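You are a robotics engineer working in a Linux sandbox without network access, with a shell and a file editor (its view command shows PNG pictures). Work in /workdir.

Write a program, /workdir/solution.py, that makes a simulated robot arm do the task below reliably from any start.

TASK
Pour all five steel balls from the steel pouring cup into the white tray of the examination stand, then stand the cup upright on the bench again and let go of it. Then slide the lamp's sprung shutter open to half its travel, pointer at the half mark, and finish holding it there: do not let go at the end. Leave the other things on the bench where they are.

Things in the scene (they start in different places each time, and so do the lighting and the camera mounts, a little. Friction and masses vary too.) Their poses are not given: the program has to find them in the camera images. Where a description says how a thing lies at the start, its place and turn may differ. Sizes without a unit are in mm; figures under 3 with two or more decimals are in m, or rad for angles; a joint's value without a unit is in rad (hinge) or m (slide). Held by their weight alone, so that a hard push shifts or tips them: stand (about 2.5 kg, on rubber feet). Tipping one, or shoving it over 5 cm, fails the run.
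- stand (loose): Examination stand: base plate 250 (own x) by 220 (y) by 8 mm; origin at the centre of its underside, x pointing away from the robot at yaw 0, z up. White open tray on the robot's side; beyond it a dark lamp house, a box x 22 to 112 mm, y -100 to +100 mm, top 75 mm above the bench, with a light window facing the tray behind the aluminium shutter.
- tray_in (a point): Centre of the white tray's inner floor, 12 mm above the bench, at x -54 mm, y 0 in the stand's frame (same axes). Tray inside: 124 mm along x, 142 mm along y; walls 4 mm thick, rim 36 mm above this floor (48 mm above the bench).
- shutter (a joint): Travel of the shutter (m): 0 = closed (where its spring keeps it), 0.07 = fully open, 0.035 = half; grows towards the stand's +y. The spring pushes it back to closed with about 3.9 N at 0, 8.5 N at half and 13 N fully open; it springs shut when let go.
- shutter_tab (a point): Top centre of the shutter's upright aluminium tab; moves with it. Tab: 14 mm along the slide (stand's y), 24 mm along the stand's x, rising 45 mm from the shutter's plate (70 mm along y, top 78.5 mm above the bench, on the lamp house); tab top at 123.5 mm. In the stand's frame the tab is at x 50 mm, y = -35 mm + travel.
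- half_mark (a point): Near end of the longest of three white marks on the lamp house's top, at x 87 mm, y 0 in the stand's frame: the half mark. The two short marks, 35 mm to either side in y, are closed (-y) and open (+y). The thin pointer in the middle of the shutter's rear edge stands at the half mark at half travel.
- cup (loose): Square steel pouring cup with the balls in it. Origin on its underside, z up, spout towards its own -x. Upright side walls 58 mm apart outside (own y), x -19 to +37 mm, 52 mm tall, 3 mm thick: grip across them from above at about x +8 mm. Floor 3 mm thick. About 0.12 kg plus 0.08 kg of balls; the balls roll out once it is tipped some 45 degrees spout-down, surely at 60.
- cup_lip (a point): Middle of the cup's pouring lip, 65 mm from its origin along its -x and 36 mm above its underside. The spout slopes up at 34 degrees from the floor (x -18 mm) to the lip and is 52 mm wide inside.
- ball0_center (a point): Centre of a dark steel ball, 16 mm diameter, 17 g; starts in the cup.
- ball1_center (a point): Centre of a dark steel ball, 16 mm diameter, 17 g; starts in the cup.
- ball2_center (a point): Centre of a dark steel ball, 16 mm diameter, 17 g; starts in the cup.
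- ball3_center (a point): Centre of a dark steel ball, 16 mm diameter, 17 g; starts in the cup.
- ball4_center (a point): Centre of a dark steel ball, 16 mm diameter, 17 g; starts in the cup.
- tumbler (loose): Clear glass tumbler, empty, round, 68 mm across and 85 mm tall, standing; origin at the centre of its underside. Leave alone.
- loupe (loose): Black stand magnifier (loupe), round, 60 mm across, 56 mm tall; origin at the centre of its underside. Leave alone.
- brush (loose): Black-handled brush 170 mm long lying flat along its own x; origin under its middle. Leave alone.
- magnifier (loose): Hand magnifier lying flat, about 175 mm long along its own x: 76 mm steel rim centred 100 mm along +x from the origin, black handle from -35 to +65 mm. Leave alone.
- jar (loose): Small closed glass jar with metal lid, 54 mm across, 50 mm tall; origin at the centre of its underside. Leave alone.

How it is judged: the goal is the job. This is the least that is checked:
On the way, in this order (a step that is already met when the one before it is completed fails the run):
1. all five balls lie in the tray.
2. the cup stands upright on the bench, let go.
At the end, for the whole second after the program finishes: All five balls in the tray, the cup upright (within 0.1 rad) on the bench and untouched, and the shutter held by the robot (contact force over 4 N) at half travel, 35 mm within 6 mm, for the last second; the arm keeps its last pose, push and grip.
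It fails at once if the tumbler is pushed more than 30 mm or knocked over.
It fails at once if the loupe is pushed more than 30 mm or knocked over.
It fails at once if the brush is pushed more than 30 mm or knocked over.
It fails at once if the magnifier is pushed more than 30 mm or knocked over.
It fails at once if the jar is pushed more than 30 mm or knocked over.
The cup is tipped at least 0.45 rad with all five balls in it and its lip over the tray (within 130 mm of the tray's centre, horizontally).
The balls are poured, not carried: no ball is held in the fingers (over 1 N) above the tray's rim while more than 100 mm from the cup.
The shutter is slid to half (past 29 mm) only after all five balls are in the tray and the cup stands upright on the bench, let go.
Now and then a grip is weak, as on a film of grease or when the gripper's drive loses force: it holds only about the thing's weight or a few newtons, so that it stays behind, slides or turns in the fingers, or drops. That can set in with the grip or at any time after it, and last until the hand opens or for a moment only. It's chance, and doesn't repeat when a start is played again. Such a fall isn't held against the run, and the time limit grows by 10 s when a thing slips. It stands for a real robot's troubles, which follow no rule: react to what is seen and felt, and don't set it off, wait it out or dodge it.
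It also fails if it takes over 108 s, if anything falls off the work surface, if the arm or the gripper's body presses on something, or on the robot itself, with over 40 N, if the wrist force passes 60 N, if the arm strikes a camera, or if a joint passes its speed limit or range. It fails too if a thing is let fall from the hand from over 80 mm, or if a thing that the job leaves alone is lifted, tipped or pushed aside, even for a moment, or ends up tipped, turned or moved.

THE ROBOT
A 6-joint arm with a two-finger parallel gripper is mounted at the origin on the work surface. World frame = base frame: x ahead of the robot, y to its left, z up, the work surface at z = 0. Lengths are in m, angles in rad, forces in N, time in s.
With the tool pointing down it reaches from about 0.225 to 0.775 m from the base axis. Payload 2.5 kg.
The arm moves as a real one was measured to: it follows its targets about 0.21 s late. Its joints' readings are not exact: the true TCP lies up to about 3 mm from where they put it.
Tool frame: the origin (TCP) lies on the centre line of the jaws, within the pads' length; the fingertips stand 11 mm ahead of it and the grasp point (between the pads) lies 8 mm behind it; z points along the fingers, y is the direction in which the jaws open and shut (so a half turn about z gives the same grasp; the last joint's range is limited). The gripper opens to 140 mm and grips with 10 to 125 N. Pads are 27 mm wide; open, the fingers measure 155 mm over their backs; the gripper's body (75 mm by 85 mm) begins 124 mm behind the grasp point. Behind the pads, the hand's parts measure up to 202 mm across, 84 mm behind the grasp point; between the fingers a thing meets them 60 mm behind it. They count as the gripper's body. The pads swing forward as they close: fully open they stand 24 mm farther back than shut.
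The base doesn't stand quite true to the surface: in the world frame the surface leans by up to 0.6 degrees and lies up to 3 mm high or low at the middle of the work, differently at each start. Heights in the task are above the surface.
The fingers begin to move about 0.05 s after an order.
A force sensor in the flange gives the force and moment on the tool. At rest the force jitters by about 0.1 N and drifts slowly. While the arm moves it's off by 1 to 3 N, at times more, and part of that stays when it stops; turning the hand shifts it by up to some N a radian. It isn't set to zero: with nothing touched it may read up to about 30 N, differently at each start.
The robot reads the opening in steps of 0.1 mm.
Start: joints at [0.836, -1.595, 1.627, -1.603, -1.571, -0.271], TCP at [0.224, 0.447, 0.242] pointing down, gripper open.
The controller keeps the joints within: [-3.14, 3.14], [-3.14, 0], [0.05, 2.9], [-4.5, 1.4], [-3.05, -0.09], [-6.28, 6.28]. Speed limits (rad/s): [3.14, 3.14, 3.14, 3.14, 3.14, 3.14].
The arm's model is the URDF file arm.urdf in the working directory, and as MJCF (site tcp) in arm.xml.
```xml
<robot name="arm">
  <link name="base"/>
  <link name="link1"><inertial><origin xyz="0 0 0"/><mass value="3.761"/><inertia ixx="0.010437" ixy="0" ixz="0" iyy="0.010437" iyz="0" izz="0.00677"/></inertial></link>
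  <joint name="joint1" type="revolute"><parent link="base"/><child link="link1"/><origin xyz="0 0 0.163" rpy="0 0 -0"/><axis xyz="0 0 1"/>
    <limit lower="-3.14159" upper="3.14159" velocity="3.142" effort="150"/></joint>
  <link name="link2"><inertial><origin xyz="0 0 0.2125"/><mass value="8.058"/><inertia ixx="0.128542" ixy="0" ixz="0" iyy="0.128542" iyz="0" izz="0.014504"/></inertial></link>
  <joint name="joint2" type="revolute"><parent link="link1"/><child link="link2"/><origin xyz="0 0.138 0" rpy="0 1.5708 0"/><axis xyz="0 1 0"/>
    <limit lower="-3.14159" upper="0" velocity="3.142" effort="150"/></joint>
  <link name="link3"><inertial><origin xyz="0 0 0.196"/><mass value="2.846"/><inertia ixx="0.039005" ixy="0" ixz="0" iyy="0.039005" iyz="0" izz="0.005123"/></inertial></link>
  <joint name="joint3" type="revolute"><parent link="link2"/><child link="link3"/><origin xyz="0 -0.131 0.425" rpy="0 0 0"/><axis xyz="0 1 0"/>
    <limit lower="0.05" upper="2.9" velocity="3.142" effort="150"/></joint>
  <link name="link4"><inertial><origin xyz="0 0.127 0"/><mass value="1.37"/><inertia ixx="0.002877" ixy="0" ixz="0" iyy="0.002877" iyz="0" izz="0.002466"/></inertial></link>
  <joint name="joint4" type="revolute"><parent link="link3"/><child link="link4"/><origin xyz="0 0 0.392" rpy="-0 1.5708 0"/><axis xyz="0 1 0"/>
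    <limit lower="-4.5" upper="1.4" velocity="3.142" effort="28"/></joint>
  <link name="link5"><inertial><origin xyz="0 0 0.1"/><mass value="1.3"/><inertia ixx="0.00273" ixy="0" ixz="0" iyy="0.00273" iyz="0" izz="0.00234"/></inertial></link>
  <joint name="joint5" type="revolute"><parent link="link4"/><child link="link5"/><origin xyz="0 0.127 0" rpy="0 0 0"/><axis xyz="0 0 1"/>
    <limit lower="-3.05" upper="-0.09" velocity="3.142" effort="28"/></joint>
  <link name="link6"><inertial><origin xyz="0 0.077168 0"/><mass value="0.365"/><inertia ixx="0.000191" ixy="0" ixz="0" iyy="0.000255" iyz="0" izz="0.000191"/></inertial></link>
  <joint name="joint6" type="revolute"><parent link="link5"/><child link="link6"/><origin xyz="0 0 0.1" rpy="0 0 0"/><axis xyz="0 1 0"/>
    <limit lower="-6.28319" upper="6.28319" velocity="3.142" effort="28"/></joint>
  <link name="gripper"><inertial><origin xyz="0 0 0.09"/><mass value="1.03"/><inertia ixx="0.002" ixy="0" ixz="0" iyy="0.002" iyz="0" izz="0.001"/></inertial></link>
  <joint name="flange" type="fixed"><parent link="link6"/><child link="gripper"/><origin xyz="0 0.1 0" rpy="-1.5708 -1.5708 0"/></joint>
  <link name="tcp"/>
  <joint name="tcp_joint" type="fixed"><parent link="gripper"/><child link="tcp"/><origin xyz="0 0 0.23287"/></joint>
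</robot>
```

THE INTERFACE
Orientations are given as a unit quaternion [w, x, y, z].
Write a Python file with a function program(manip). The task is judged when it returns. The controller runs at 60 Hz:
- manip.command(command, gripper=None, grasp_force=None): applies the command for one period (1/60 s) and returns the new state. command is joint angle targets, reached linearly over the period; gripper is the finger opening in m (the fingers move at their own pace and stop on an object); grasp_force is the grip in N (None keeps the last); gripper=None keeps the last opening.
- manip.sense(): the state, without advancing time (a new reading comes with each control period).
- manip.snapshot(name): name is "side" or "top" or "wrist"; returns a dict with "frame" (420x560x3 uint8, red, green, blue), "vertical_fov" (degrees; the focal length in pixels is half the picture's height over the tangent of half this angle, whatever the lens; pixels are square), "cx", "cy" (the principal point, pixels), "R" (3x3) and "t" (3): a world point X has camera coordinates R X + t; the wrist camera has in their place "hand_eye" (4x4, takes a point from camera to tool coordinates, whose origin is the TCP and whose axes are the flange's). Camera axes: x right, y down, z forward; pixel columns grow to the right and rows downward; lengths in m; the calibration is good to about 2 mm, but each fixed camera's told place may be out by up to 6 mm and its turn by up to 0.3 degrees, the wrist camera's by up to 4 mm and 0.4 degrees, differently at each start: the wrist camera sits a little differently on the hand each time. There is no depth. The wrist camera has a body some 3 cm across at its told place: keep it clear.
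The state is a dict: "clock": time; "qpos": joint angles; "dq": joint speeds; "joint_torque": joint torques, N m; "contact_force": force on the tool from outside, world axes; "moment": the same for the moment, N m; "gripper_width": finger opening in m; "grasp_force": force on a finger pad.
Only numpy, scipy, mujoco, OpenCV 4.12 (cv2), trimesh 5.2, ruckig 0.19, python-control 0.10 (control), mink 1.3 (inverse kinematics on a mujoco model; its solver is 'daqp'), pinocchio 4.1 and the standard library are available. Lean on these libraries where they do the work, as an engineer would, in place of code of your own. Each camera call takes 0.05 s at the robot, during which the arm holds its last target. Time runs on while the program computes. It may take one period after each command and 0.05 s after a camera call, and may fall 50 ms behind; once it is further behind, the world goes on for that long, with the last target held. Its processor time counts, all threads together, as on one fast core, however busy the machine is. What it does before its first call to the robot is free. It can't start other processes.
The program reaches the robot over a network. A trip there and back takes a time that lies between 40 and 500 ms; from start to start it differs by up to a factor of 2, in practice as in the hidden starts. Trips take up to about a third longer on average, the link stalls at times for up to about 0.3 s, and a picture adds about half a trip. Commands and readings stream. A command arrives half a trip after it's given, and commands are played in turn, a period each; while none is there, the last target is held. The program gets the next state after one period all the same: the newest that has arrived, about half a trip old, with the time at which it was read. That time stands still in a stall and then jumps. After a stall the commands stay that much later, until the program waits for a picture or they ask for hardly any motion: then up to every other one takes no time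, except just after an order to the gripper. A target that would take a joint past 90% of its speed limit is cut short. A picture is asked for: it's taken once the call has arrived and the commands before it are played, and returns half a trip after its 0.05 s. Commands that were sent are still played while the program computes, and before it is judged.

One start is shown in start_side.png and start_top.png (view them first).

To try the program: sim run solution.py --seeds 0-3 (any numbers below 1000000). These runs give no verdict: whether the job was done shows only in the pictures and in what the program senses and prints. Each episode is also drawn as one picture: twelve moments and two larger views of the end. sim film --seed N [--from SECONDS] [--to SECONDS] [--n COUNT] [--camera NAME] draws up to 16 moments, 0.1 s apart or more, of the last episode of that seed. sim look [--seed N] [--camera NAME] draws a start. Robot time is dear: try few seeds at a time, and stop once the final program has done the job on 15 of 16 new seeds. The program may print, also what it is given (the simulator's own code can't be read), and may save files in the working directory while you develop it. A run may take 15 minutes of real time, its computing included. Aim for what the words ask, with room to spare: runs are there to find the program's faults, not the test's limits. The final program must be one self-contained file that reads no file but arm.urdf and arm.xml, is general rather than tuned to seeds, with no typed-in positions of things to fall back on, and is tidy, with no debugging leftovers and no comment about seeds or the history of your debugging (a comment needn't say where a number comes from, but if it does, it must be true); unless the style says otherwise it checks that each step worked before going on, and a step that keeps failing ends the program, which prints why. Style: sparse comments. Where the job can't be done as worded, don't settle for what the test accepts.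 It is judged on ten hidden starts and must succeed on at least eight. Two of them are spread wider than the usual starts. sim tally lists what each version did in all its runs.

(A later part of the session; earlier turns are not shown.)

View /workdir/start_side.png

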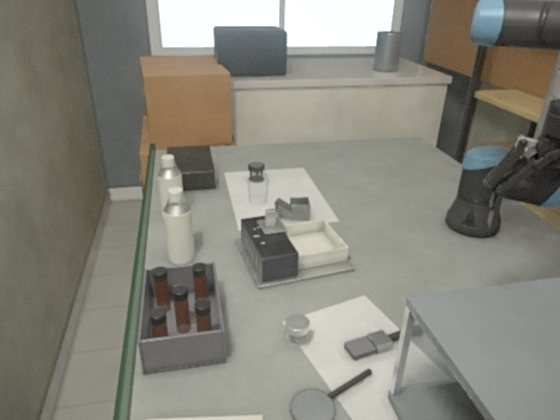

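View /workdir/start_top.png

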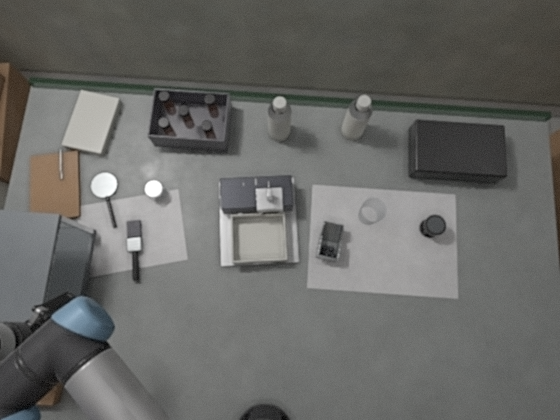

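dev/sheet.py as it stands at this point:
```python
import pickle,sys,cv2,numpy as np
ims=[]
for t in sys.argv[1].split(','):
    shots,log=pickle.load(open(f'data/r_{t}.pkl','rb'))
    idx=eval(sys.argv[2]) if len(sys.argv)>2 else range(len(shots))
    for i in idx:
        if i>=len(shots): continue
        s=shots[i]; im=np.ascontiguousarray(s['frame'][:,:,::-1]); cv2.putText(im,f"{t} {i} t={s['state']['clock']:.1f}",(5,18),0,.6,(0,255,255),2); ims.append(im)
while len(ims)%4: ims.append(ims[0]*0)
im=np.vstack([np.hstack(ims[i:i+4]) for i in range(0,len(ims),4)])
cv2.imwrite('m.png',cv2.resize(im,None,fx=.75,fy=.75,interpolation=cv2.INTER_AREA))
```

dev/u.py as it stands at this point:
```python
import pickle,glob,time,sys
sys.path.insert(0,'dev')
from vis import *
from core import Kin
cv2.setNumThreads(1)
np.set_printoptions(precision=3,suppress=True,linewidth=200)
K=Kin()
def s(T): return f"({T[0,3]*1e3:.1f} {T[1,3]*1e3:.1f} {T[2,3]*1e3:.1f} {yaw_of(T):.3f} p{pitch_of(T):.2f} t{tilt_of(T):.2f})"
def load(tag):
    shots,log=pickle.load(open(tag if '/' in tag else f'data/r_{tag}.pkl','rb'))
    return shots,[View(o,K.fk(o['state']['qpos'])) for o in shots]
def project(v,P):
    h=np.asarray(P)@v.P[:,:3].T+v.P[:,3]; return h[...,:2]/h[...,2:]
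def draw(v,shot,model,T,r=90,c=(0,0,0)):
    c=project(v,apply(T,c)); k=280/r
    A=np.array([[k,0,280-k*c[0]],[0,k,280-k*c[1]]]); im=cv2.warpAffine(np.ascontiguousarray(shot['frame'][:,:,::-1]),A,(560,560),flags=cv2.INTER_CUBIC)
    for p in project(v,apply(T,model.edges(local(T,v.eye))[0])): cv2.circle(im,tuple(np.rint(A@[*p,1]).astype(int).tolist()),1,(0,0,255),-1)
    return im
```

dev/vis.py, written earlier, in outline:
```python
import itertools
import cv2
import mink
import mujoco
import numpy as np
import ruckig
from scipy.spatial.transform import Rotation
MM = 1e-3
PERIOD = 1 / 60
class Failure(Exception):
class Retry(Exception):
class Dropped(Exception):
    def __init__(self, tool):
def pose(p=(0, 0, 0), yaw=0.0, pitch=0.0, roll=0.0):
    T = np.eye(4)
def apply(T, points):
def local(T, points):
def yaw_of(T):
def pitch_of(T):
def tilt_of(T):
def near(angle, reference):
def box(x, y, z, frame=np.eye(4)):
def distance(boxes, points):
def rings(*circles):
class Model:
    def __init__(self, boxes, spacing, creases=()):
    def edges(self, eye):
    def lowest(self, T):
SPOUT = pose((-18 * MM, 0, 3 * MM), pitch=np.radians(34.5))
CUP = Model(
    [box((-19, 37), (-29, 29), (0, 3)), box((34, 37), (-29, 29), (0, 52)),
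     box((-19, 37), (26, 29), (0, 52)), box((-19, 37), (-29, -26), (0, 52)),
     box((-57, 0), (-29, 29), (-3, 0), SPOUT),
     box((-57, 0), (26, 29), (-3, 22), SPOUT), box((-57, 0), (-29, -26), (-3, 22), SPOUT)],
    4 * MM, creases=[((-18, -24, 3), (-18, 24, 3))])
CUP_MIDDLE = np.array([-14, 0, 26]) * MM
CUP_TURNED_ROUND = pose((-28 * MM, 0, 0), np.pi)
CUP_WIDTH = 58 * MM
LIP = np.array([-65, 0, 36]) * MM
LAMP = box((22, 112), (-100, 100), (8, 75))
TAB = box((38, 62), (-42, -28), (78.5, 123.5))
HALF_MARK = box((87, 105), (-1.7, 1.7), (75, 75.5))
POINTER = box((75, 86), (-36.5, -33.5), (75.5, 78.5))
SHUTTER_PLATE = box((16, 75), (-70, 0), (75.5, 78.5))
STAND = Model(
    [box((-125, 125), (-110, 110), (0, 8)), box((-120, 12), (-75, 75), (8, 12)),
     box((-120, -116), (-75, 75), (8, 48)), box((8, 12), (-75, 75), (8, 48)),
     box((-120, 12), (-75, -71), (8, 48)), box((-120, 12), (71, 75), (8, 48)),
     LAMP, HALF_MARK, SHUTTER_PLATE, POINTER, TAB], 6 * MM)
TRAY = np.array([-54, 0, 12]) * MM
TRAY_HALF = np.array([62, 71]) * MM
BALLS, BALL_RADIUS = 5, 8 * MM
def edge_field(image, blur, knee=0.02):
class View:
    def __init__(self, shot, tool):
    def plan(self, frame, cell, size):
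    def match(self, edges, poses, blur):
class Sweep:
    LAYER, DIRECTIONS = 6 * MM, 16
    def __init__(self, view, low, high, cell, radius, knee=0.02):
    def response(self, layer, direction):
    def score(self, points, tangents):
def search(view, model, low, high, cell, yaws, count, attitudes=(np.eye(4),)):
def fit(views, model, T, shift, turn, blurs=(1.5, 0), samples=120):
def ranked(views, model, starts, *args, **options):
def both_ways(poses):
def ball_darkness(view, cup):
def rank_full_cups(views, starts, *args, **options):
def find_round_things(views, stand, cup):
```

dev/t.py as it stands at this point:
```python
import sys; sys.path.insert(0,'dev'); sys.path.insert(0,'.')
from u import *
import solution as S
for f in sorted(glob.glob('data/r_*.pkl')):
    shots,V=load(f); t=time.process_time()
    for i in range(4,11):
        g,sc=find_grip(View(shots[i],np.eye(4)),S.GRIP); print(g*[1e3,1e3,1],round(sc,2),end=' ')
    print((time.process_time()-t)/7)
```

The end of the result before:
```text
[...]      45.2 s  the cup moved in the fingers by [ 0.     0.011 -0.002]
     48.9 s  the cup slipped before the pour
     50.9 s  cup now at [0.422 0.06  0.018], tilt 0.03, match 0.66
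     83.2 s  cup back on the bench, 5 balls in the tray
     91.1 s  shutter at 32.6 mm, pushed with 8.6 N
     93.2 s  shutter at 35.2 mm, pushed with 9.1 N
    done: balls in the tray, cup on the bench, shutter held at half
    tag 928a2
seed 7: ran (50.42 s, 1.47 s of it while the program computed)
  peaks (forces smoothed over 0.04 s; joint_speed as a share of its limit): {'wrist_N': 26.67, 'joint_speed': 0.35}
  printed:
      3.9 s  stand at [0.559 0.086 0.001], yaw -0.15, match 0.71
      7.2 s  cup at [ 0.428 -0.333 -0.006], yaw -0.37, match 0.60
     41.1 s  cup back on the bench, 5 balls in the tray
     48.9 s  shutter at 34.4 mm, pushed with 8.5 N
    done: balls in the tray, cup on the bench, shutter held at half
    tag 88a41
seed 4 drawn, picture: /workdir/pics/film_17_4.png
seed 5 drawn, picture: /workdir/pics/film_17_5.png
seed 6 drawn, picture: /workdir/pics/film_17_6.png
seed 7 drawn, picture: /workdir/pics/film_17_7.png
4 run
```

```bash
cd /workdir; python dev/sheet.py 928a2 'range(2,22)'; cat > dev/f.py <<'E'
import sys; sys.path.insert(0,'dev')
from u import *
shots,log=pickle.load(open(f'data/r_{sys.argv[1]}.pkl','rb'))
a,b,n=float(sys.argv[2]),float(sys.argv[3]),int(sys.argv[4])
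for q,k,st in log[::n]:
    if a<st['clock']<b: T=K.fk(st['qpos']); print(round(st['clock'],2),T[:3,3],round(pitch_of(T@pose(roll=np.pi)),2),st['contact_force'].round(1),round(st['gripper_width'],4),round(st['grasp_force'],1))
E
python dev/f.py 88a41 9 50 20
```

View /workdir/m.png

```text
9.64 [ 0.435 -0.336  0.145] 0.0 [  1.3 -11.9   1. ] 0.076 0.0
9.97 [ 0.435 -0.336  0.145] -0.0 [  1.3 -12.2   0.9] 0.076 0.0
10.31 [ 0.435 -0.336  0.135] -0.0 [  0.8 -11.5   1.3] 0.076 0.0
10.64 [ 0.435 -0.336  0.097] 0.0 [  0.3 -12.1   2.7] 0.076 0.0
10.97 [ 0.435 -0.336  0.076] 0.0 [  1.7 -11.9   0.6] 0.076 0.0
11.31 [ 0.435 -0.336  0.07 ] -0.0 [  1.3 -13.    1.7] 0.076 0.0
11.64 [ 0.435 -0.336  0.054] -0.0 [  1.4 -11.8   2.1] 0.076 0.0
11.93 [ 0.435 -0.336  0.037] 0.0 [  2.  -12.6   1.2] 0.076 0.0
12.31 [ 0.435 -0.336  0.025] 0.0 [  1.7 -12.4   0.9] 0.076 0.0
12.64 [ 0.435 -0.336  0.024] 0.0 [  1.3 -12.1   1.2] 0.076 0.0
12.97 [ 0.435 -0.336  0.024] -0.0 [  1.2 -12.3   4.1] 0.0572 26.8
13.8 [ 0.435 -0.336  0.024] -0.0 [  1.5 -12.4   2.3] 0.0576 12.8
14.13 [ 0.435 -0.336  0.025] 0.0 [  1.1 -12.6  -0.4] 0.0576 12.4
14.47 [ 0.435 -0.336  0.035] 0.0 [  1.3 -12.6  -1.6] 0.0571 30.5
15.22 [ 0.435 -0.336  0.039] 0.0 [  1.5 -12.7  -1.9] 0.0571 30.5
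15.6 [ 0.435 -0.336  0.039] 0.0 [  1.  -12.7  -2.1] 0.0571 30.5
15.93 [ 0.435 -0.336  0.059] 0.0 [ -0.1 -12.1  -2.1] 0.0571 30.5
16.27 [ 0.435 -0.336  0.111] -0.0 [  1.5 -11.3  -2. ] 0.0571 30.5
16.6 [ 0.434 -0.335  0.126] 0.0 [  1.6 -12.6  -1.3] 0.0571 30.5
16.93 [ 0.408 -0.323  0.126] 0.0 [  1.8 -12.1  -1.1] 0.0571 30.5
17.27 [ 0.368 -0.296  0.127] 0.0 [  2.5 -13.1  -1.3] 0.0571 30.5
17.6 [ 0.339 -0.261  0.127] 0.0 [  1.8 -12.4  -1.4] 0.0571 30.5
17.93 [ 0.323 -0.221  0.127] 0.0 [  3.8 -10.7  -0.8] 0.0571 30.5
18.27 [ 0.323 -0.175  0.127] 0.0 [  3.7 -11.1  -0.4] 0.0571 30.5
18.6 [ 0.336 -0.124  0.126] 0.0 [ 2.9 -9.8 -2.6] 0.0571 30.5
18.93 [ 0.363 -0.067  0.127] 0.0 [ 1.8 -8.   1.5] 0.0571 30.5
19.27 [ 0.405 -0.005  0.127] 0.0 [ 1.7 -9.3  0.2] 0.0571 30.5
19.6 [0.46  0.063 0.127] 0.0 [ 3.3 -7.5 -1.1] 0.0571 30.5
19.93 [0.503 0.111 0.127] -0.0 [ 2.2 -5.9 -0.7] 0.0571 30.5
20.27 [0.509 0.119 0.122] 0.0 [ 1.9 -6.2 -0.2] 0.0571 30.5
21.04 [0.51  0.119 0.083] 0.0 [ 1.5 -7.  -0.9] 0.0571 30.5
21.38 [0.51  0.119 0.082] -0.01 [ 1.6 -6.2 -0.8] 0.0571 30.5
21.71 [0.509 0.119 0.08 ] -0.15 [ 2.1 -8.2 -0.4] 0.0571 30.5
22.49 [0.509 0.117 0.078] -0.55 [ 1.7 -8.9  0. ] 0.0571 30.5
22.82 [0.509 0.118 0.078] -0.55 [ 1.5 -8.4  0.5] 0.0571 30.5
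23.16 [0.509 0.117 0.079] -0.59 [ 1.1 -8.1  0.3] 0.0571 30.5
23.49 [0.508 0.114 0.085] -0.73 [ 1.4 -8.6 -0.8] 0.0571 30.5
23.82 [0.508 0.11  0.091] -0.89 [ 1.1 -9.1  0.1] 0.0571 30.7
24.16 [0.507 0.106 0.098] -1.05 [  1.7 -10.9   1.1] 0.0571 30.6
24.49 [0.507 0.103 0.101] -1.14 [  0.7 -11.3   0.1] 0.0571 30.6
24.82 [0.507 0.103 0.102] -1.15 [  0.9 -10.8   0.7] 0.0571 30.6
25.16 [0.507 0.103 0.102] -1.15 [  0.9 -11.1   0.6] 0.0571 30.6
25.94 [0.507 0.103 0.102] -1.15 [  0.9 -11.    0.9] 0.0571 30.6
26.27 [0.507 0.103 0.102] -1.14 [  0.5 -11.3  -0. ] 0.0571 30.6
26.61 [0.506 0.106 0.102] -0.98 [  1.1 -10.9   1.9] 0.0571 30.6
26.94 [0.506 0.112 0.102] -0.63 [  1.1 -10.3  -0.1] 0.0571 30.6
27.27 [0.507 0.116 0.103] -0.27 [ 2.  -8.1 -0.6] 0.0571 30.6
28.06 [0.51  0.119 0.107] -0.0 [ 1.8 -7.6 -0.3] 0.0571 30.6
28.39 [0.51  0.119 0.112] 0.0 [ 1.8 -6.9 -0.7] 0.0571 30.6
28.73 [0.51  0.119 0.125] -0.0 [ 1.7 -6.4 -1. ] 0.0571 30.6
29.06 [0.49  0.098 0.127] -0.0 [ 3.6 -6.3  0.9] 0.0571 30.6
29.39 [0.436 0.034 0.127] 0.0 [ 3.6 -8.3  1.4] 0.0571 30.6
29.73 [ 0.386 -0.031  0.127] -0.0 [ 3.2 -9.  -0.9] 0.0571 30.6
30.06 [ 0.351 -0.091  0.127] 0.0 [ 3.8 -6.2  0.1] 0.0571 30.6
30.39 [ 0.329 -0.145  0.126] 0.0 [ 2.  -9.7 -1.1] 0.0571 30.6
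30.73 [ 0.321 -0.194  0.127] 0.0 [  1.7 -10.3   0.3] 0.0571 30.6
31.06 [ 0.328 -0.238  0.127] 0.0 [  3.5 -11.   -0.3] 0.0571 30.6
31.39 [ 0.349 -0.276  0.127] 0.0 [  0.9 -10.6   1.3] 0.0571 30.6
31.73 [ 0.384 -0.308  0.127] 0.0 [  1.  -11.5  -0.5] 0.0571 30.6
32.06 [ 0.423 -0.331  0.127] 0.0 [  1.4 -12.6   0.2] 0.0571 30.6
32.39 [ 0.434 -0.336  0.125] 0.0 [  1.6 -12.4   0.4] 0.0571 30.6
32.73 [ 0.435 -0.336  0.098] -0.0 [  1.4 -12.3  -0.1] 0.0571 30.6
33.53 [ 0.435 -0.336  0.059] 0.0 [  1.7 -12.1   0.4] 0.0571 30.6
33.87 [ 0.435 -0.336  0.057] 0.0 [  1.  -12.4   0.7] 0.0571 30.6
34.2 [ 0.435 -0.336  0.046] 0.0 [  0.6 -13.1   0.4] 0.0571 30.6
34.53 [ 0.435 -0.336  0.031] 0.0 [  0.8 -13.   -0.5] 0.0571 30.6
34.87 [ 0.436 -0.336  0.026] -0.0 [-2.5 -9.2 23.7] 0.0571 32.7
35.2 [ 0.436 -0.337  0.026] -0.0 [-3.1 -9.2 26.9] 0.0571 33.0
35.53 [ 0.436 -0.337  0.026] -0.0 [-3.  -9.  27.1] 0.0571 33.0
35.87 [ 0.436 -0.337  0.026] -0.0 [-2.7 -8.9 27. ] 0.0571 33.0
36.2 [ 0.435 -0.336  0.025] 0.0 [  1.2 -12.6   1.2] 0.076 0.0
36.53 [ 0.435 -0.336  0.025] -0.0 [  1.1 -12.6   1.1] 0.076 0.0
36.87 [ 0.435 -0.336  0.039] 0.0 [ -0.3 -12.2  -0.6] 0.076 0.0
37.2 [ 0.436 -0.337  0.117] -0.0 [  1.4 -13.7   2.1] 0.076 0.0
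37.53 [ 0.435 -0.336  0.166] -0.0 [  0.7 -11.6   0.6] 0.076 0.0
37.87 [ 0.435 -0.336  0.17 ] -0.0 [  1.4 -12.3   0.3] 0.076 0.0
38.58 [ 0.435 -0.336  0.17 ] -0.0 [  1.5 -12.5   0. ] 0.088 0.0
38.92 [ 0.436 -0.319  0.17 ] 0.0 [  2.  -13.1   0.7] 0.14 0.0
39.25 [ 0.441 -0.229  0.17 ] 0.0 [  2.2 -13.3   0.1] 0.14 0.0
39.58 [ 0.447 -0.114  0.17 ] -0.0 [  0.1 -12.6  -0.1] 0.14 0.0
39.92 [0.453 0.002 0.17 ] -0.0 [  1.1 -13.9   2.3] 0.14 0.0
40.25 [0.456 0.086 0.17 ] -0.0 [  1.6 -10.5   1.6] 0.14 0.0
40.58 [0.456 0.101 0.17 ] -0.0 [  1.6 -12.3   0.3] 0.14 0.0
41.3 [0.456 0.102 0.17 ] 0.0 [  2.  -12.4   0.7] 0.14 0.0
41.63 [0.459 0.1   0.17 ] -0.0 [  0.5 -11.    0.3] 0.074 0.0
41.97 [0.514 0.068 0.165] -0.0 [  0.9 -10.4   0.5] 0.0001 0.0
42.3 [0.585 0.027 0.157] 0.0 [  2.2 -12.2   0.3] 0.0 0.0
42.63 [0.599 0.018 0.156] 0.0 [  2.  -11.8   1.1] 0.0 0.0
43.36 [0.599 0.018 0.156] 0.0 [  1.3 -11.8   0.7] 0.0 0.0
43.73 [0.599 0.018 0.155] 0.0 [  1.4 -12.    0.8] 0.0 0.0
44.07 [0.6   0.018 0.153] -0.0 [  1.4 -11.8   1.2] 0.0 0.0
44.4 [0.6   0.018 0.138] -0.0 [  1.9 -12.2   1.6] 0.0 0.0
44.73 [0.6   0.018 0.118] 0.0 [  1.8 -11.7   0.3] 0.0 0.0
45.07 [0.6   0.018 0.108] 0.0 [  1.7 -12.    0.7] 0.0 0.0
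45.4 [0.6   0.018 0.108] -0.0 [  1.7 -12.1   0.7] 0.0 0.0
45.73 [0.6   0.018 0.107] 0.0 [  1.6 -12.1   0.5] 0.0 0.0
46.07 [0.6   0.022 0.107] -0.0 [  2.  -12.5   1.1] 0.0 0.0
46.4 [0.602 0.031 0.108] 0.0 [  0.6 -16.5   1.9] -0.0 2.3
46.73 [0.603 0.041 0.108] 0.0 [ -1.  -18.3   2.4] -0.0 3.0
47.07 [0.605 0.05  0.108] 0.0 [ -1.3 -18.5   3.4] -0.0 3.6
47.4 [0.606 0.059 0.108] -0.0 [ -1.7 -20.1   4.5] -0.0 4.2
47.73 [0.607 0.063 0.108] -0.0 [ -1.6 -20.4   4.5] -0.0 4.4
48.07 [0.607 0.063 0.108] -0.0 [ -2.  -20.3   4.5] -0.0 4.4
48.4 [0.607 0.063 0.108] -0.0 [ -2.1 -20.2   4.6] -0.0 4.4
```

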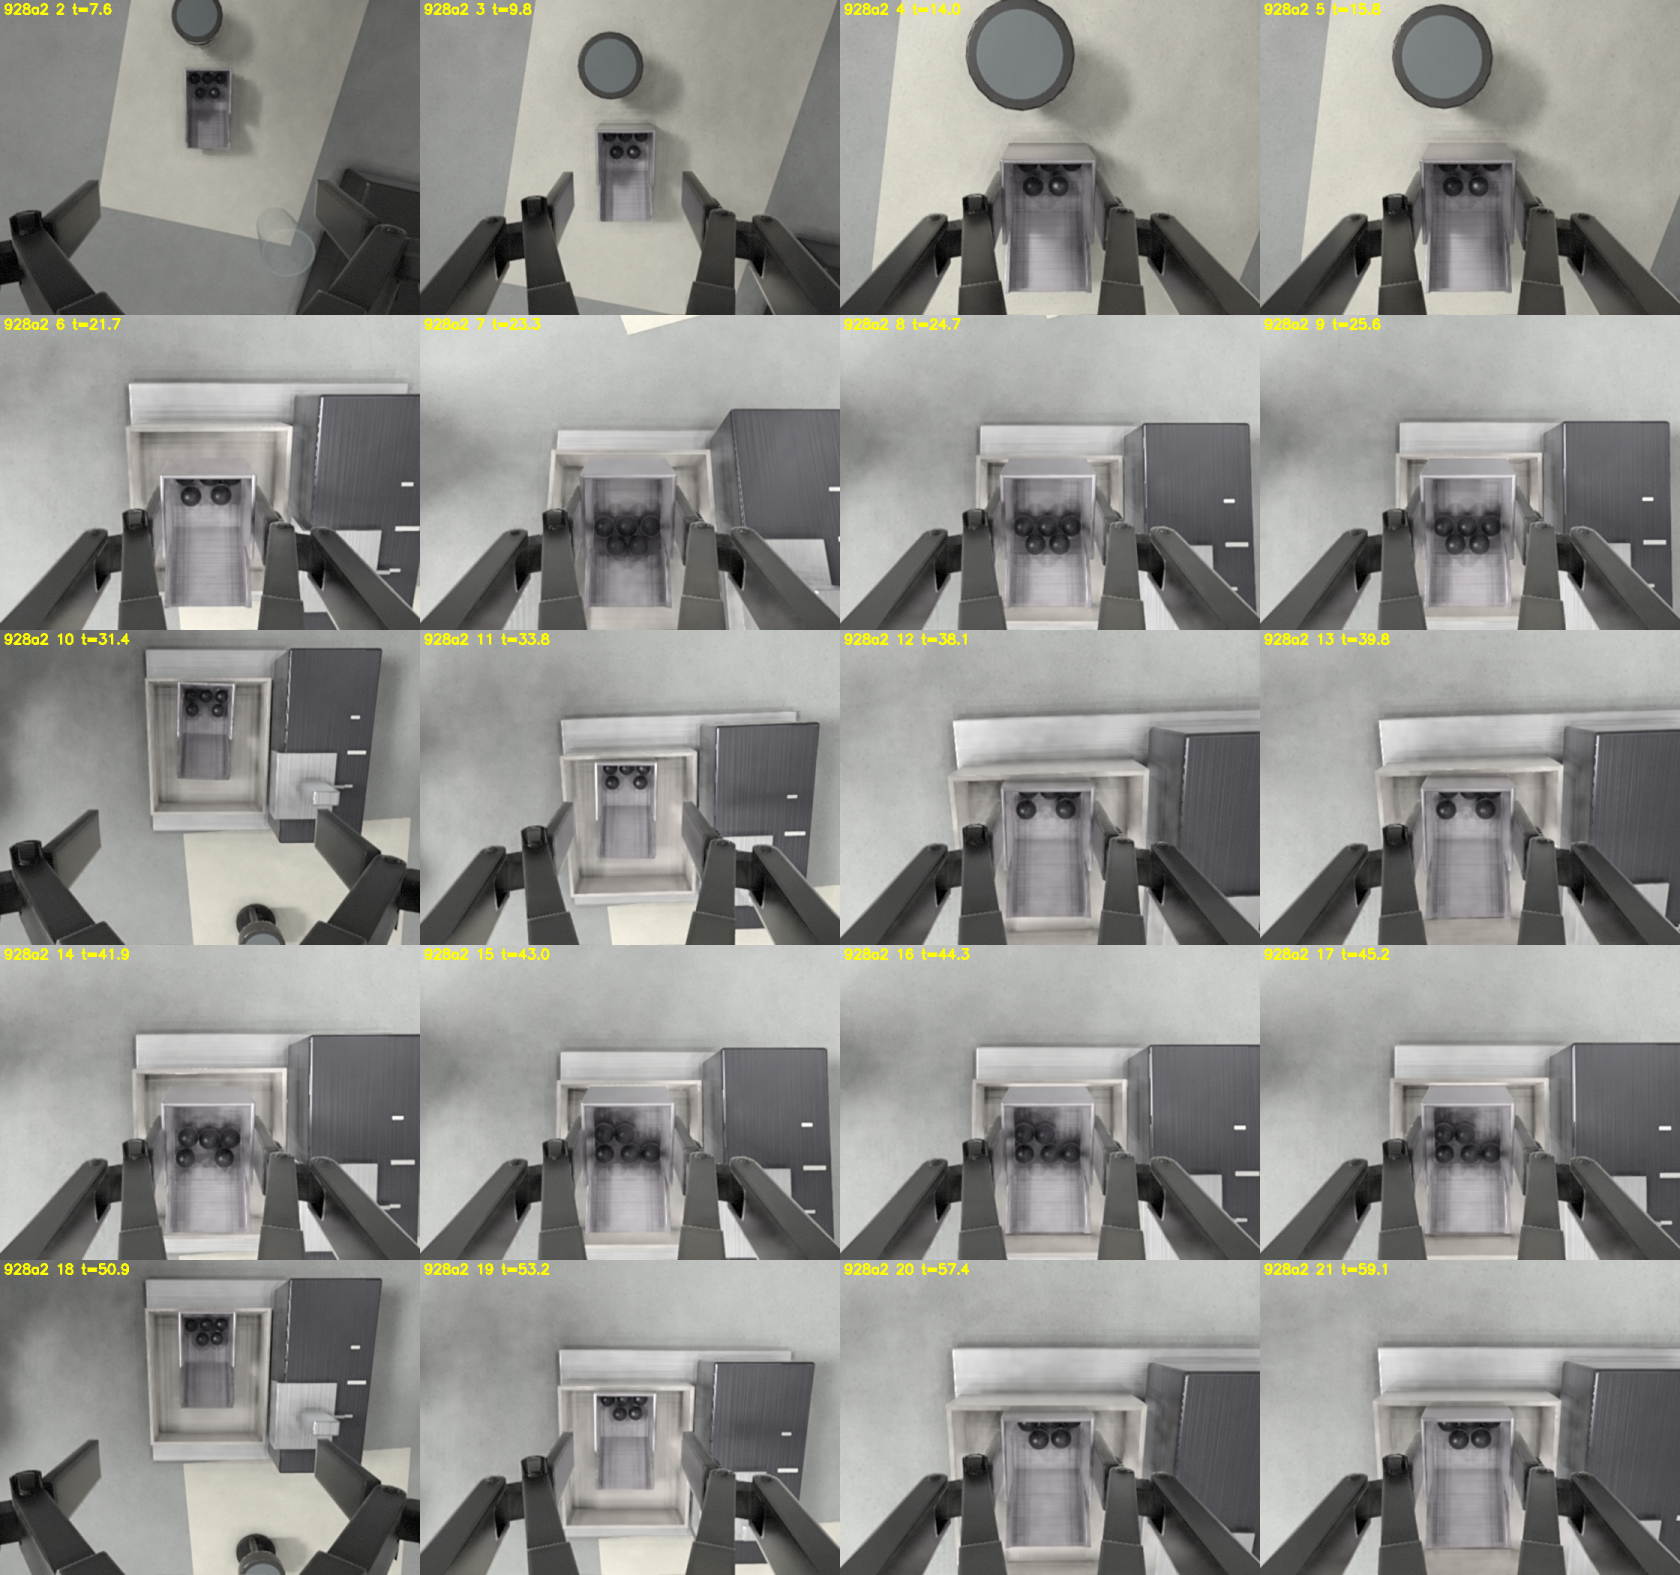

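```bash
cd /workdir; python dev/f.py 88a41 12.7 14.6 3; cat > dev/t.py <<'E'
import sys; sys.path.insert(0,'dev')
from u import *
import vis
I=[]
for f in sorted(glob.glob('data/r_*.pkl')+glob.glob('data/old/r_*.pkl')):
    shots,log=pickle.load(open(f,'rb')); prev=False
    for i,o in enumerate(shots):
        h=o['name']=='wrist' and .055<o['state']['gripper_width']<.06
        if h and (not prev or (f[-9:-4]=='928a2' and i in (12,20))):
            v=View(o,np.eye(4)); ref,_=ranked([v],CUP,[cup_in_hand(.008,z,0) for z in (.026,.03,.034)],(2,2,2),(0,.03,.01))[0]
        if h: I.append((f[-9:-4],i,o,ref))
        prev=h
print(len(I))
def field(o,blur,knee,colour,pre):
    im=o['frame'].astype(np.float32); g=im.mean(2); med=np.median(g)
    ch=[g/med]+([colour*cv2.GaussianBlur((im[...,1]-(im[...,0]+im[...,2])/2)/med,(0,0),1.),colour*cv2.GaussianBlur((im[...,0]-im[...,2])/med/2,(0,0),1.)] if colour else [])
    a=b=e=0
    for c in ch:
        c=cv2.GaussianBlur(c,(0,0),pre); gx=cv2.Sobel(c,cv2.CV_32F,1,0,scale=1/8); gy=cv2.Sobel(c,cv2.CV_32F,0,1,scale=1/8)
        a=a+gx*gx-gy*gy; b=b+2*gx*gy; e=e+gx*gx+gy*gy
    sz=np.sqrt(e)+1e-6; w=1/(sz*(sz+knee)); F=cv2.merge([a*w,b*w])
    return cv2.GaussianBlur(F,(0,0),blur) if blur else F
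slides=np.array([pose((-x*MM,0,-z*MM)) for x in range(-16,44,4) for z in range(20,66,3)])
ims=[]
for knee,colour,pre in [(.02,0,.7),(.008,0,.7),(.003,0,.7),(.008,3,.7),(.008,0,.4)]:
  out=[]
  for tag,i,o,ref in I:
    v=View(o,np.eye(4)); v.fields={b:field(o,b,knee,colour,pre) for b in (0,1.5,2)}
    T,sc=fit([v],CUP,ref,(2,2,2),(0,.04,.01),samples=80)
    st=[]
    for p in np.arange(-.9,1.35,.1):
        P=cup_in_hand(0,0,p)@slides; x=v.match(CUP.edges(local(P[len(P)//2],v.eye)),P,2); st.append((x.max(),P[x.argmax()]))
    r=ranked([v],CUP,[U for _,U in sorted(st,key=lambda a:-a[0])[:6]],(2,2,2),(0,.04,.01),samples=80)
    r=[(U,x) for U,x in r if np.linalg.norm(local(U,np.zeros(3))-local(ref,np.zeros(3)))>.007]
    out.append((sc,sc-(r[0][1] if r else 0),np.linalg.norm(local(T,np.zeros(3))-local(ref,np.zeros(3)))*1e3))
    if knee==.02 and out[-1][1]<0.0 and len(ims)<8: ims+= [draw(v,o,CUP,T,140,CUP_MIDDLE),draw(v,o,CUP,r[0][0],140,CUP_MIDDLE)]
  out=np.array(out); print(knee,colour,pre,'min',np.sort(out[:,0])[:3],'margin',np.sort(out[:,1])[:8],'drift',np.sort(out[:,2])[-4:])
while len(ims)<8: ims.append(ims[0]*0)
cv2.imwrite('m.png',np.vstack([np.hstack(ims[:4]),np.hstack(ims[4:])]))
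E
OMP_NUM_THREADS=1 python dev/t.py
```

View /workdir/m.png

```text
12.71 [ 0.435 -0.336  0.024] 0.0 [  1.1 -12.1   1.3] 0.076 0.0
12.76 [ 0.435 -0.336  0.024] -0.0 [  1.2 -12.2   1.3] 0.076 0.0
12.81 [ 0.435 -0.336  0.024] -0.0 [  1.4 -12.3   1.1] 0.072 0.0
12.86 [ 0.435 -0.336  0.024] -0.0 [  1.6 -12.3   1.1] 0.0599 0.1
12.91 [ 0.435 -0.336  0.024] -0.0 [  1.4 -12.3   3.7] 0.0572 26.7
12.96 [ 0.435 -0.336  0.024] -0.0 [  1.3 -12.6   4.4] 0.0572 26.8
13.01 [ 0.435 -0.336  0.024] -0.0 [  1.3 -12.8   4.1] 0.0572 26.8
13.06 [ 0.435 -0.336  0.024] -0.0 [ 2.7 -9.7  2.6] 0.0572 28.0
13.11 [ 0.435 -0.336  0.024] -0.0 [  1.2 -12.5   3.4] 0.0572 28.1
13.65 [ 0.435 -0.336  0.024] -0.0 [  1.6 -12.7   2.3] 0.0576 12.8
13.7 [ 0.435 -0.336  0.024] -0.0 [  1.6 -12.4   2.2] 0.0576 12.8
13.75 [ 0.435 -0.336  0.024] -0.0 [  1.4 -12.3   2.1] 0.0576 12.8
13.8 [ 0.435 -0.336  0.024] -0.0 [  1.5 -12.4   2.3] 0.0576 12.8
13.85 [ 0.435 -0.336  0.024] -0.0 [  1.6 -12.6   2.1] 0.0576 12.8
13.9 [ 0.435 -0.336  0.024] -0.0 [  1.4 -12.6   2.1] 0.0576 12.8
13.95 [ 0.435 -0.336  0.024] -0.0 [  1.4 -12.8   1.9] 0.0576 12.8
14.0 [ 0.435 -0.336  0.024] -0.0 [  1.6 -12.4   0.8] 0.0576 12.7
14.05 [ 0.435 -0.336  0.024] 0.0 [  1.7 -12.3  -0.2] 0.0576 12.7
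14.1 [ 0.435 -0.336  0.024] 0.0 [  1.6 -12.4  -0.3] 0.0576 12.5
14.15 [ 0.435 -0.336  0.025] 0.0 [  1.  -12.6  -0.1] 0.0576 12.3
14.2 [ 0.435 -0.336  0.026] 0.0 [  0.6 -12.8  -0.1] 0.0576 11.9
14.25 [ 0.435 -0.336  0.028] 0.0 [  0.8 -12.9  -1.2] 0.0571 30.5
14.3 [ 0.435 -0.336  0.03 ] 0.0 [  0.7 -12.7  -1.6] 0.0571 30.5
14.35 [ 0.435 -0.336  0.032] 0.0 [  1.6 -12.9  -1.7] 0.0571 30.5
14.4 [ 0.435 -0.336  0.033] 0.0 [  1.8 -12.2  -1.3] 0.0571 30.5
14.45 [ 0.435 -0.336  0.035] 0.0 [  1.3 -12.4  -2.4] 0.0571 30.5
14.5 [ 0.435 -0.336  0.036] 0.0 [  1.1 -12.7  -1.6] 0.0571 30.5
14.55 [ 0.435 -0.336  0.037] 0.0 [  1.4 -12.1  -1.6] 0.0571 30.5
68
0.02 0 0.7 min [0.43  0.436 0.449] margin [-0.103 -0.096 -0.072 -0.062 -0.014 -0.007 -0.004 -0.003] drift [7.111 7.601 7.876 9.6  ]
0.008 0 0.7 min [0.408 0.514 0.52 ] margin [-0.217 -0.06  -0.049 -0.042 -0.02  -0.016 -0.016 -0.006] drift [7.102 7.201 7.347 8.299]
0.003 0 0.7 min [0.475 0.578 0.602] margin [-0.196 -0.072 -0.037 -0.032 -0.02  -0.013 -0.005 -0.002] drift [6.733 7.486 7.881 8.55 ]
0.008 3 0.7 min [0.566 0.58  0.587] margin [-0.043 -0.041 -0.017 -0.006  0.001  0.001  0.004  0.01 ] drift [6.459 7.071 7.094 7.429]
0.008 0 0.4 min [0.446 0.51  0.537] margin [-0.118 -0.088 -0.025 -0.015 -0.013 -0.007 -0.004 -0.002] drift [5.874 7.259 7.455 7.538]
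```

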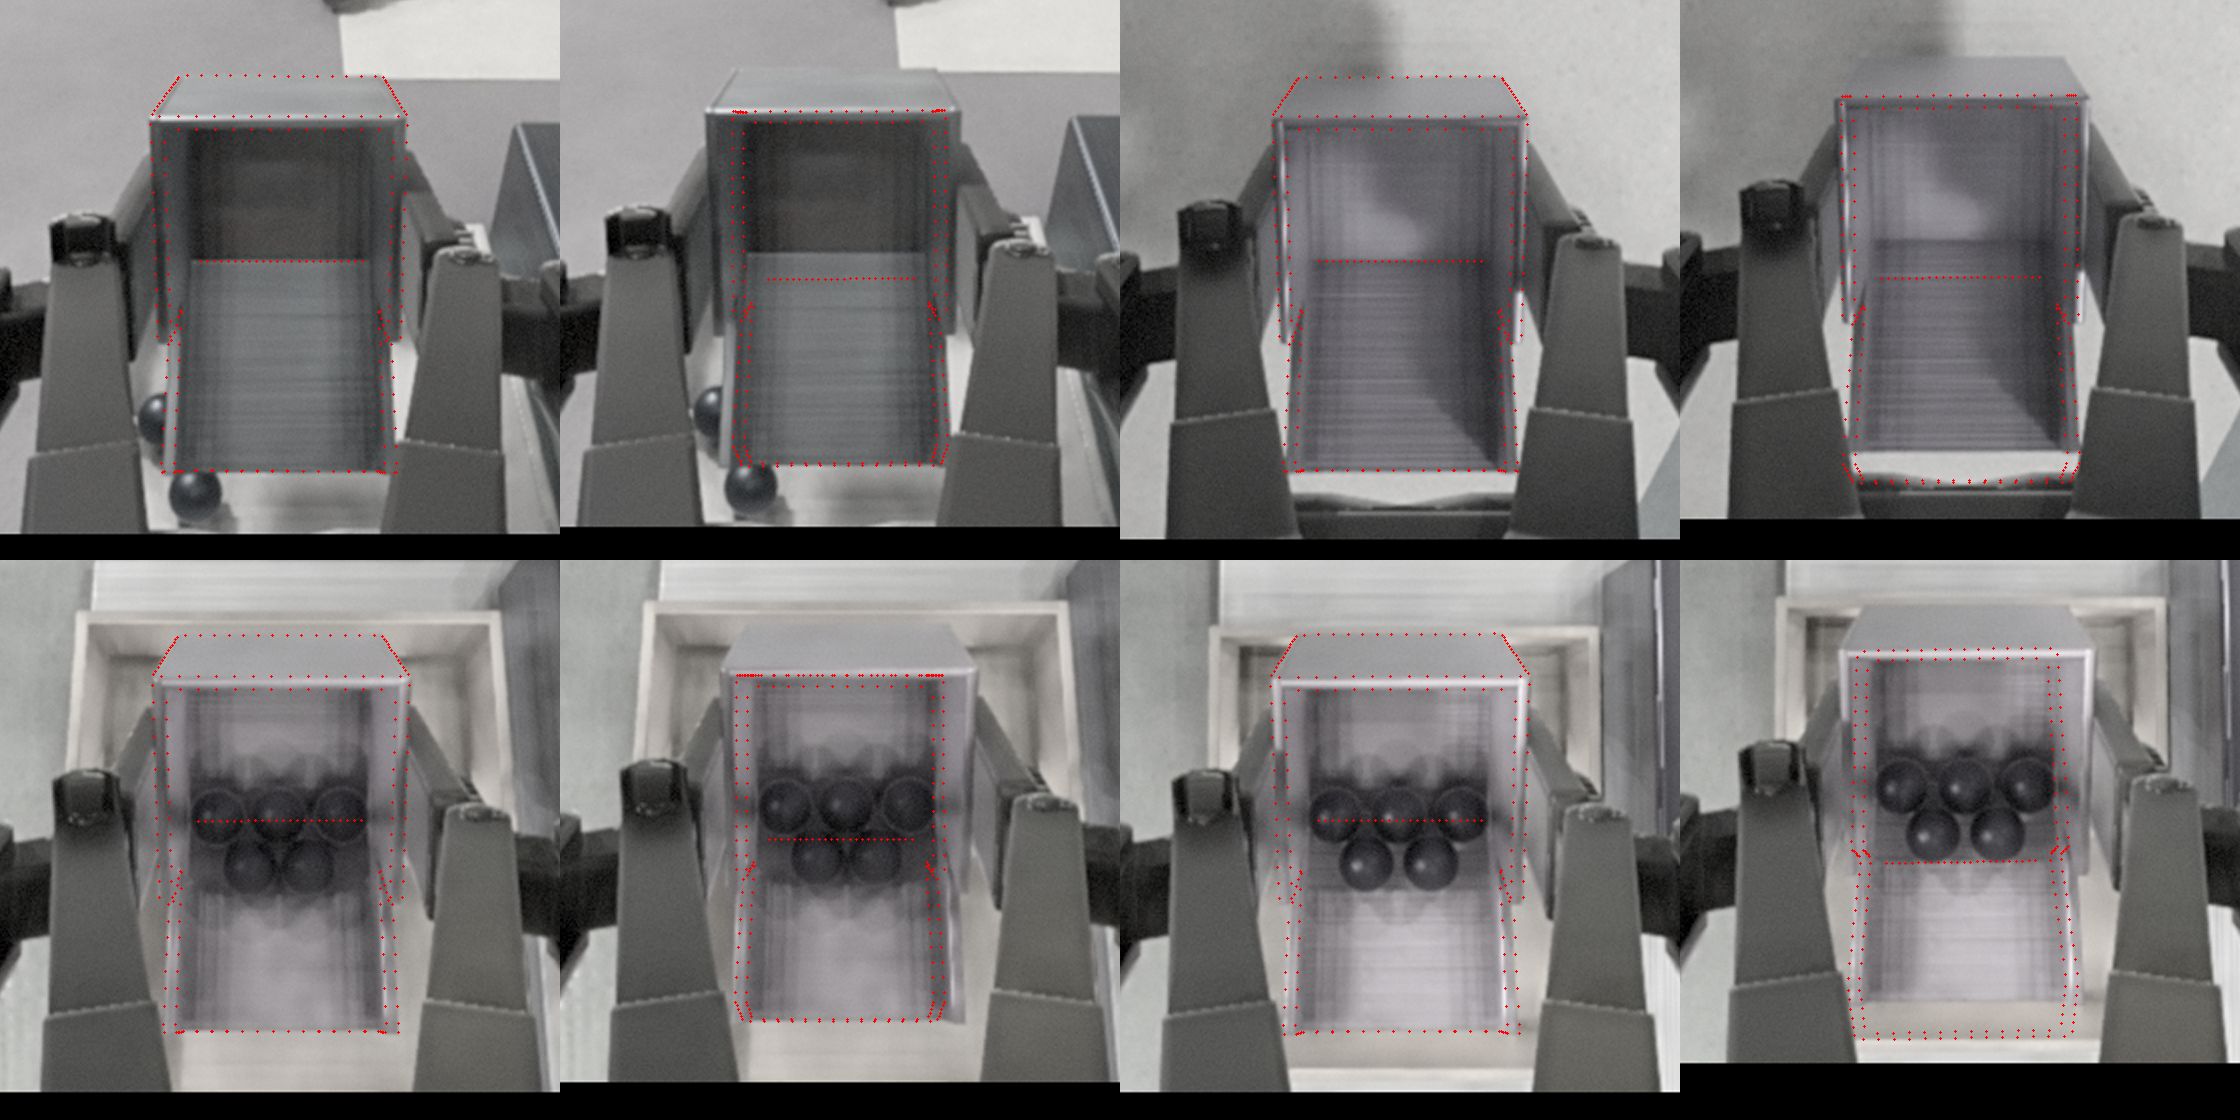

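```bash
cd /workdir; cat > dev/t.py <<'E'
import sys; sys.path.insert(0,'dev')
from u import *
import vis
from multiprocessing import Pool
G=[]
for f in sorted(glob.glob('data/r_*.pkl')+glob.glob('data/old/r_*.pkl')):
    shots,log=pickle.load(open(f,'rb')); prev=False
    for i,o in enumerate(shots):
        h=o['name']=='wrist' and .055<o['state']['gripper_width']<.06
        if h and not prev: G.append([])
        if h: G[-1].append(o)
        prev=h
def field(o,blur,knee,colour,pre):
    im=o['frame'].astype(np.float32); g=im.mean(2); med=np.median(g)
    ch=[g/med]+([colour*cv2.GaussianBlur((im[...,1]-(im[...,0]+im[...,2])/2)/med,(0,0),1.),colour*cv2.GaussianBlur((im[...,0]-im[...,2])/med/2,(0,0),1.)] if colour else [])
    a=b=e=0
    for c in ch:
        c=cv2.GaussianBlur(c,(0,0),pre); gx=cv2.Sobel(c,cv2.CV_32F,1,0,scale=1/8); gy=cv2.Sobel(c,cv2.CV_32F,0,1,scale=1/8)
        a=a+gx*gx-gy*gy; b=b+2*gx*gy; e=e+gx*gx+gy*gy
    sz=np.sqrt(e)+1e-6; w=1/(sz*(sz+knee)); F=cv2.merge([a*w,b*w])
    return cv2.GaussianBlur(F,(0,0),blur) if blur else F
def mk(power):
  def match(self, edges, poses, blur):
        M = (self.P @ poses).astype(np.float32)
        h = M[:, :, :3] @ edges[0].T.astype(np.float32) + M[:, :, 3:]
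        d = M[:, :, :3] @ edges[1].T.astype(np.float32)
        u, v = h[:, 0] / h[:, 2], h[:, 1] / h[:, 2]
        du, dv = d[:, 0] - u * d[:, 2], d[:, 1] - v * d[:, 2]
        f = cv2.remap(self.fields[blur], u, v, cv2.INTER_LINEAR)
        L=np.sqrt(du*du+dv*dv+1e-9)
        r=(f[..., 0] * (dv * dv - du * du) - f[..., 1] * 2 * du * dv) / L/L
        if power is None: return r.mean(1)
        w=L/h[:,2]; S=w.sum(1)
        return (r*w).sum(1)/S*(S/3e5)**power
  return match
slides=np.array([pose((-x*MM,0,-z*MM)) for x in range(-16,44,3) for z in range(20,62,3)])
CR=[((-18,-24,3),(-18,24,3))]
M2=Model(CUP.boxes,.004,CR)
ex=[((-18,y,3),(34,y,3)) for y in (-26,26)]+[((-18,y,3),(-65,y,35.3)) for y in (-26,26)]
m=Model([CUP.boxes[0]],.008,ex); n=len(Model([CUP.boxes[0]],.008).points)
M2.points=np.vstack([M2.points,m.points[n:]]); M2.tangents=np.vstack([M2.tangents,m.tangents[n:]])
def test(a):
  knee,colour,power,cre=a; View.match=mk(power); C=M2 if cre else CUP
  out=[]
  for g in G:
   ref=None
   for o in g:
    v=View(o,np.eye(4)); v.fields={b:field(o,b,knee,colour,.6) for b in (0,1.5,2)}
    if ref is None: ref,_=ranked([v],C,[cup_in_hand(.008,z,0) for z in (.026,.031)],(2,3,2),(0,.03,.01),(2,1.5,0,0))[0]
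    T,sc=fit([v],C,ref,(1.5,.2,1.5),(0,.03,0),samples=80)
    y=local(ref,np.zeros(3))[1]
    st=[]
    for p in np.arange(-.9,1.35,.1):
        P=ref@pose((.008,0,.026),pitch=p)@slides; x=v.match(C.edges(local(P[len(P)//2],v.eye)),P,2); st.append((x.max(),P[x.argmax()]))
    r=ranked([v],C,[U for _,U in sorted(st,key=lambda a:-a[0])[:6]],(2,.2,2),(0,.04,0),samples=60)
    r=[(U,x) for U,x in r if np.linalg.norm(local(U,np.zeros(3))-local(ref,np.zeros(3)))>.008]
    out.append((sc,1-(r[0][1] if r else 0)/sc,np.linalg.norm(local(T,np.zeros(3))-local(ref,np.zeros(3)))*1e3))
  out=np.array(out); return f"{a} min {np.sort(out[:,0])[:2]} margin {np.sort(out[:,1])[:6]} med {np.median(out[:,1]):.2f} drift {np.sort(out[:,2])[-4:]}"
with Pool(4) as p:
  for r in p.map(test,[(.02,0,None,0),(.02,3,None,0),(.02,3,0,0),(.02,3,.5,0),(.02,3,1,0),(.02,3,.5,1),(.05,3,.5,0),(.008,3,.5,0),(.02,6,.5,0),(.05,6,.5,0),(.05,6,1,0),(.02,0,.5,0)]): print(r)
E
OMP_NUM_THREADS=1 python dev/t.py
```

```text
(0.02, 0, None, 0) min [0.35  0.418] margin [-0.203 -0.167 -0.089 -0.064 -0.037 -0.016] med 0.16 drift [4.525 6.881 7.155 7.379]
(0.02, 3, None, 0) min [0.457 0.484] margin [-0.114 -0.056 -0.047 -0.033 -0.023  0.038] med 0.18 drift [6.07  6.323 6.469 7.068]
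(0.02, 3, 0, 0) min [0.462 0.47 ] margin [-0.084 -0.045 -0.032 -0.028 -0.022  0.03 ] med 0.21 drift [6.341 6.755 7.086 7.275]
(0.02, 3, 0.5, 0) min [0.586 0.589] margin [0.002 0.024 0.039 0.058 0.082 0.09 ] med 0.27 drift [5.303 5.407 5.587 5.885]
(0.02, 3, 1, 0) min [0.662 0.665] margin [0.049 0.085 0.101 0.114 0.121 0.127] med 0.32 drift [3.412 3.499 3.628 3.827]
(0.02, 3, 0.5, 1) min [0.609 0.618] margin [0.083 0.085 0.099 0.106 0.114 0.127] med 0.26 drift [3.101 3.118 3.302 3.409]
(0.05, 3, 0.5, 0) min [0.382 0.411] margin [-0.125 -0.104 -0.082 -0.061 -0.056 -0.004] med 0.23 drift [6.793 7.166 7.35  7.801]
(0.008, 3, 0.5, 0) min [0.691 0.704] margin [-0.037  0.009  0.041  0.073  0.075  0.084] med 0.26 drift [5.855 6.036 6.08  7.087]
(0.02, 6, 0.5, 0) min [0.618 0.625] margin [0.039 0.049 0.053 0.068 0.101 0.113] med 0.29 drift [5.367 5.509 5.562 6.136]
(0.05, 6, 0.5, 0) min [0.418 0.45 ] margin [-0.112 -0.093 -0.07  -0.052 -0.027 -0.004] med 0.27 drift [6.821 7.133 7.324 8.034]
(0.05, 6, 1, 0) min [0.455 0.528] margin [-0.074  0.048  0.057  0.065  0.095  0.109] med 0.32 drift [5.803 5.997 6.569 8.085]
(0.02, 0, 0.5, 0) min [0.53  0.545] margin [-0.023  0.06   0.079  0.093  0.094  0.1  ] med 0.27 drift [5.135 5.27  5.583 6.14 ]
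```

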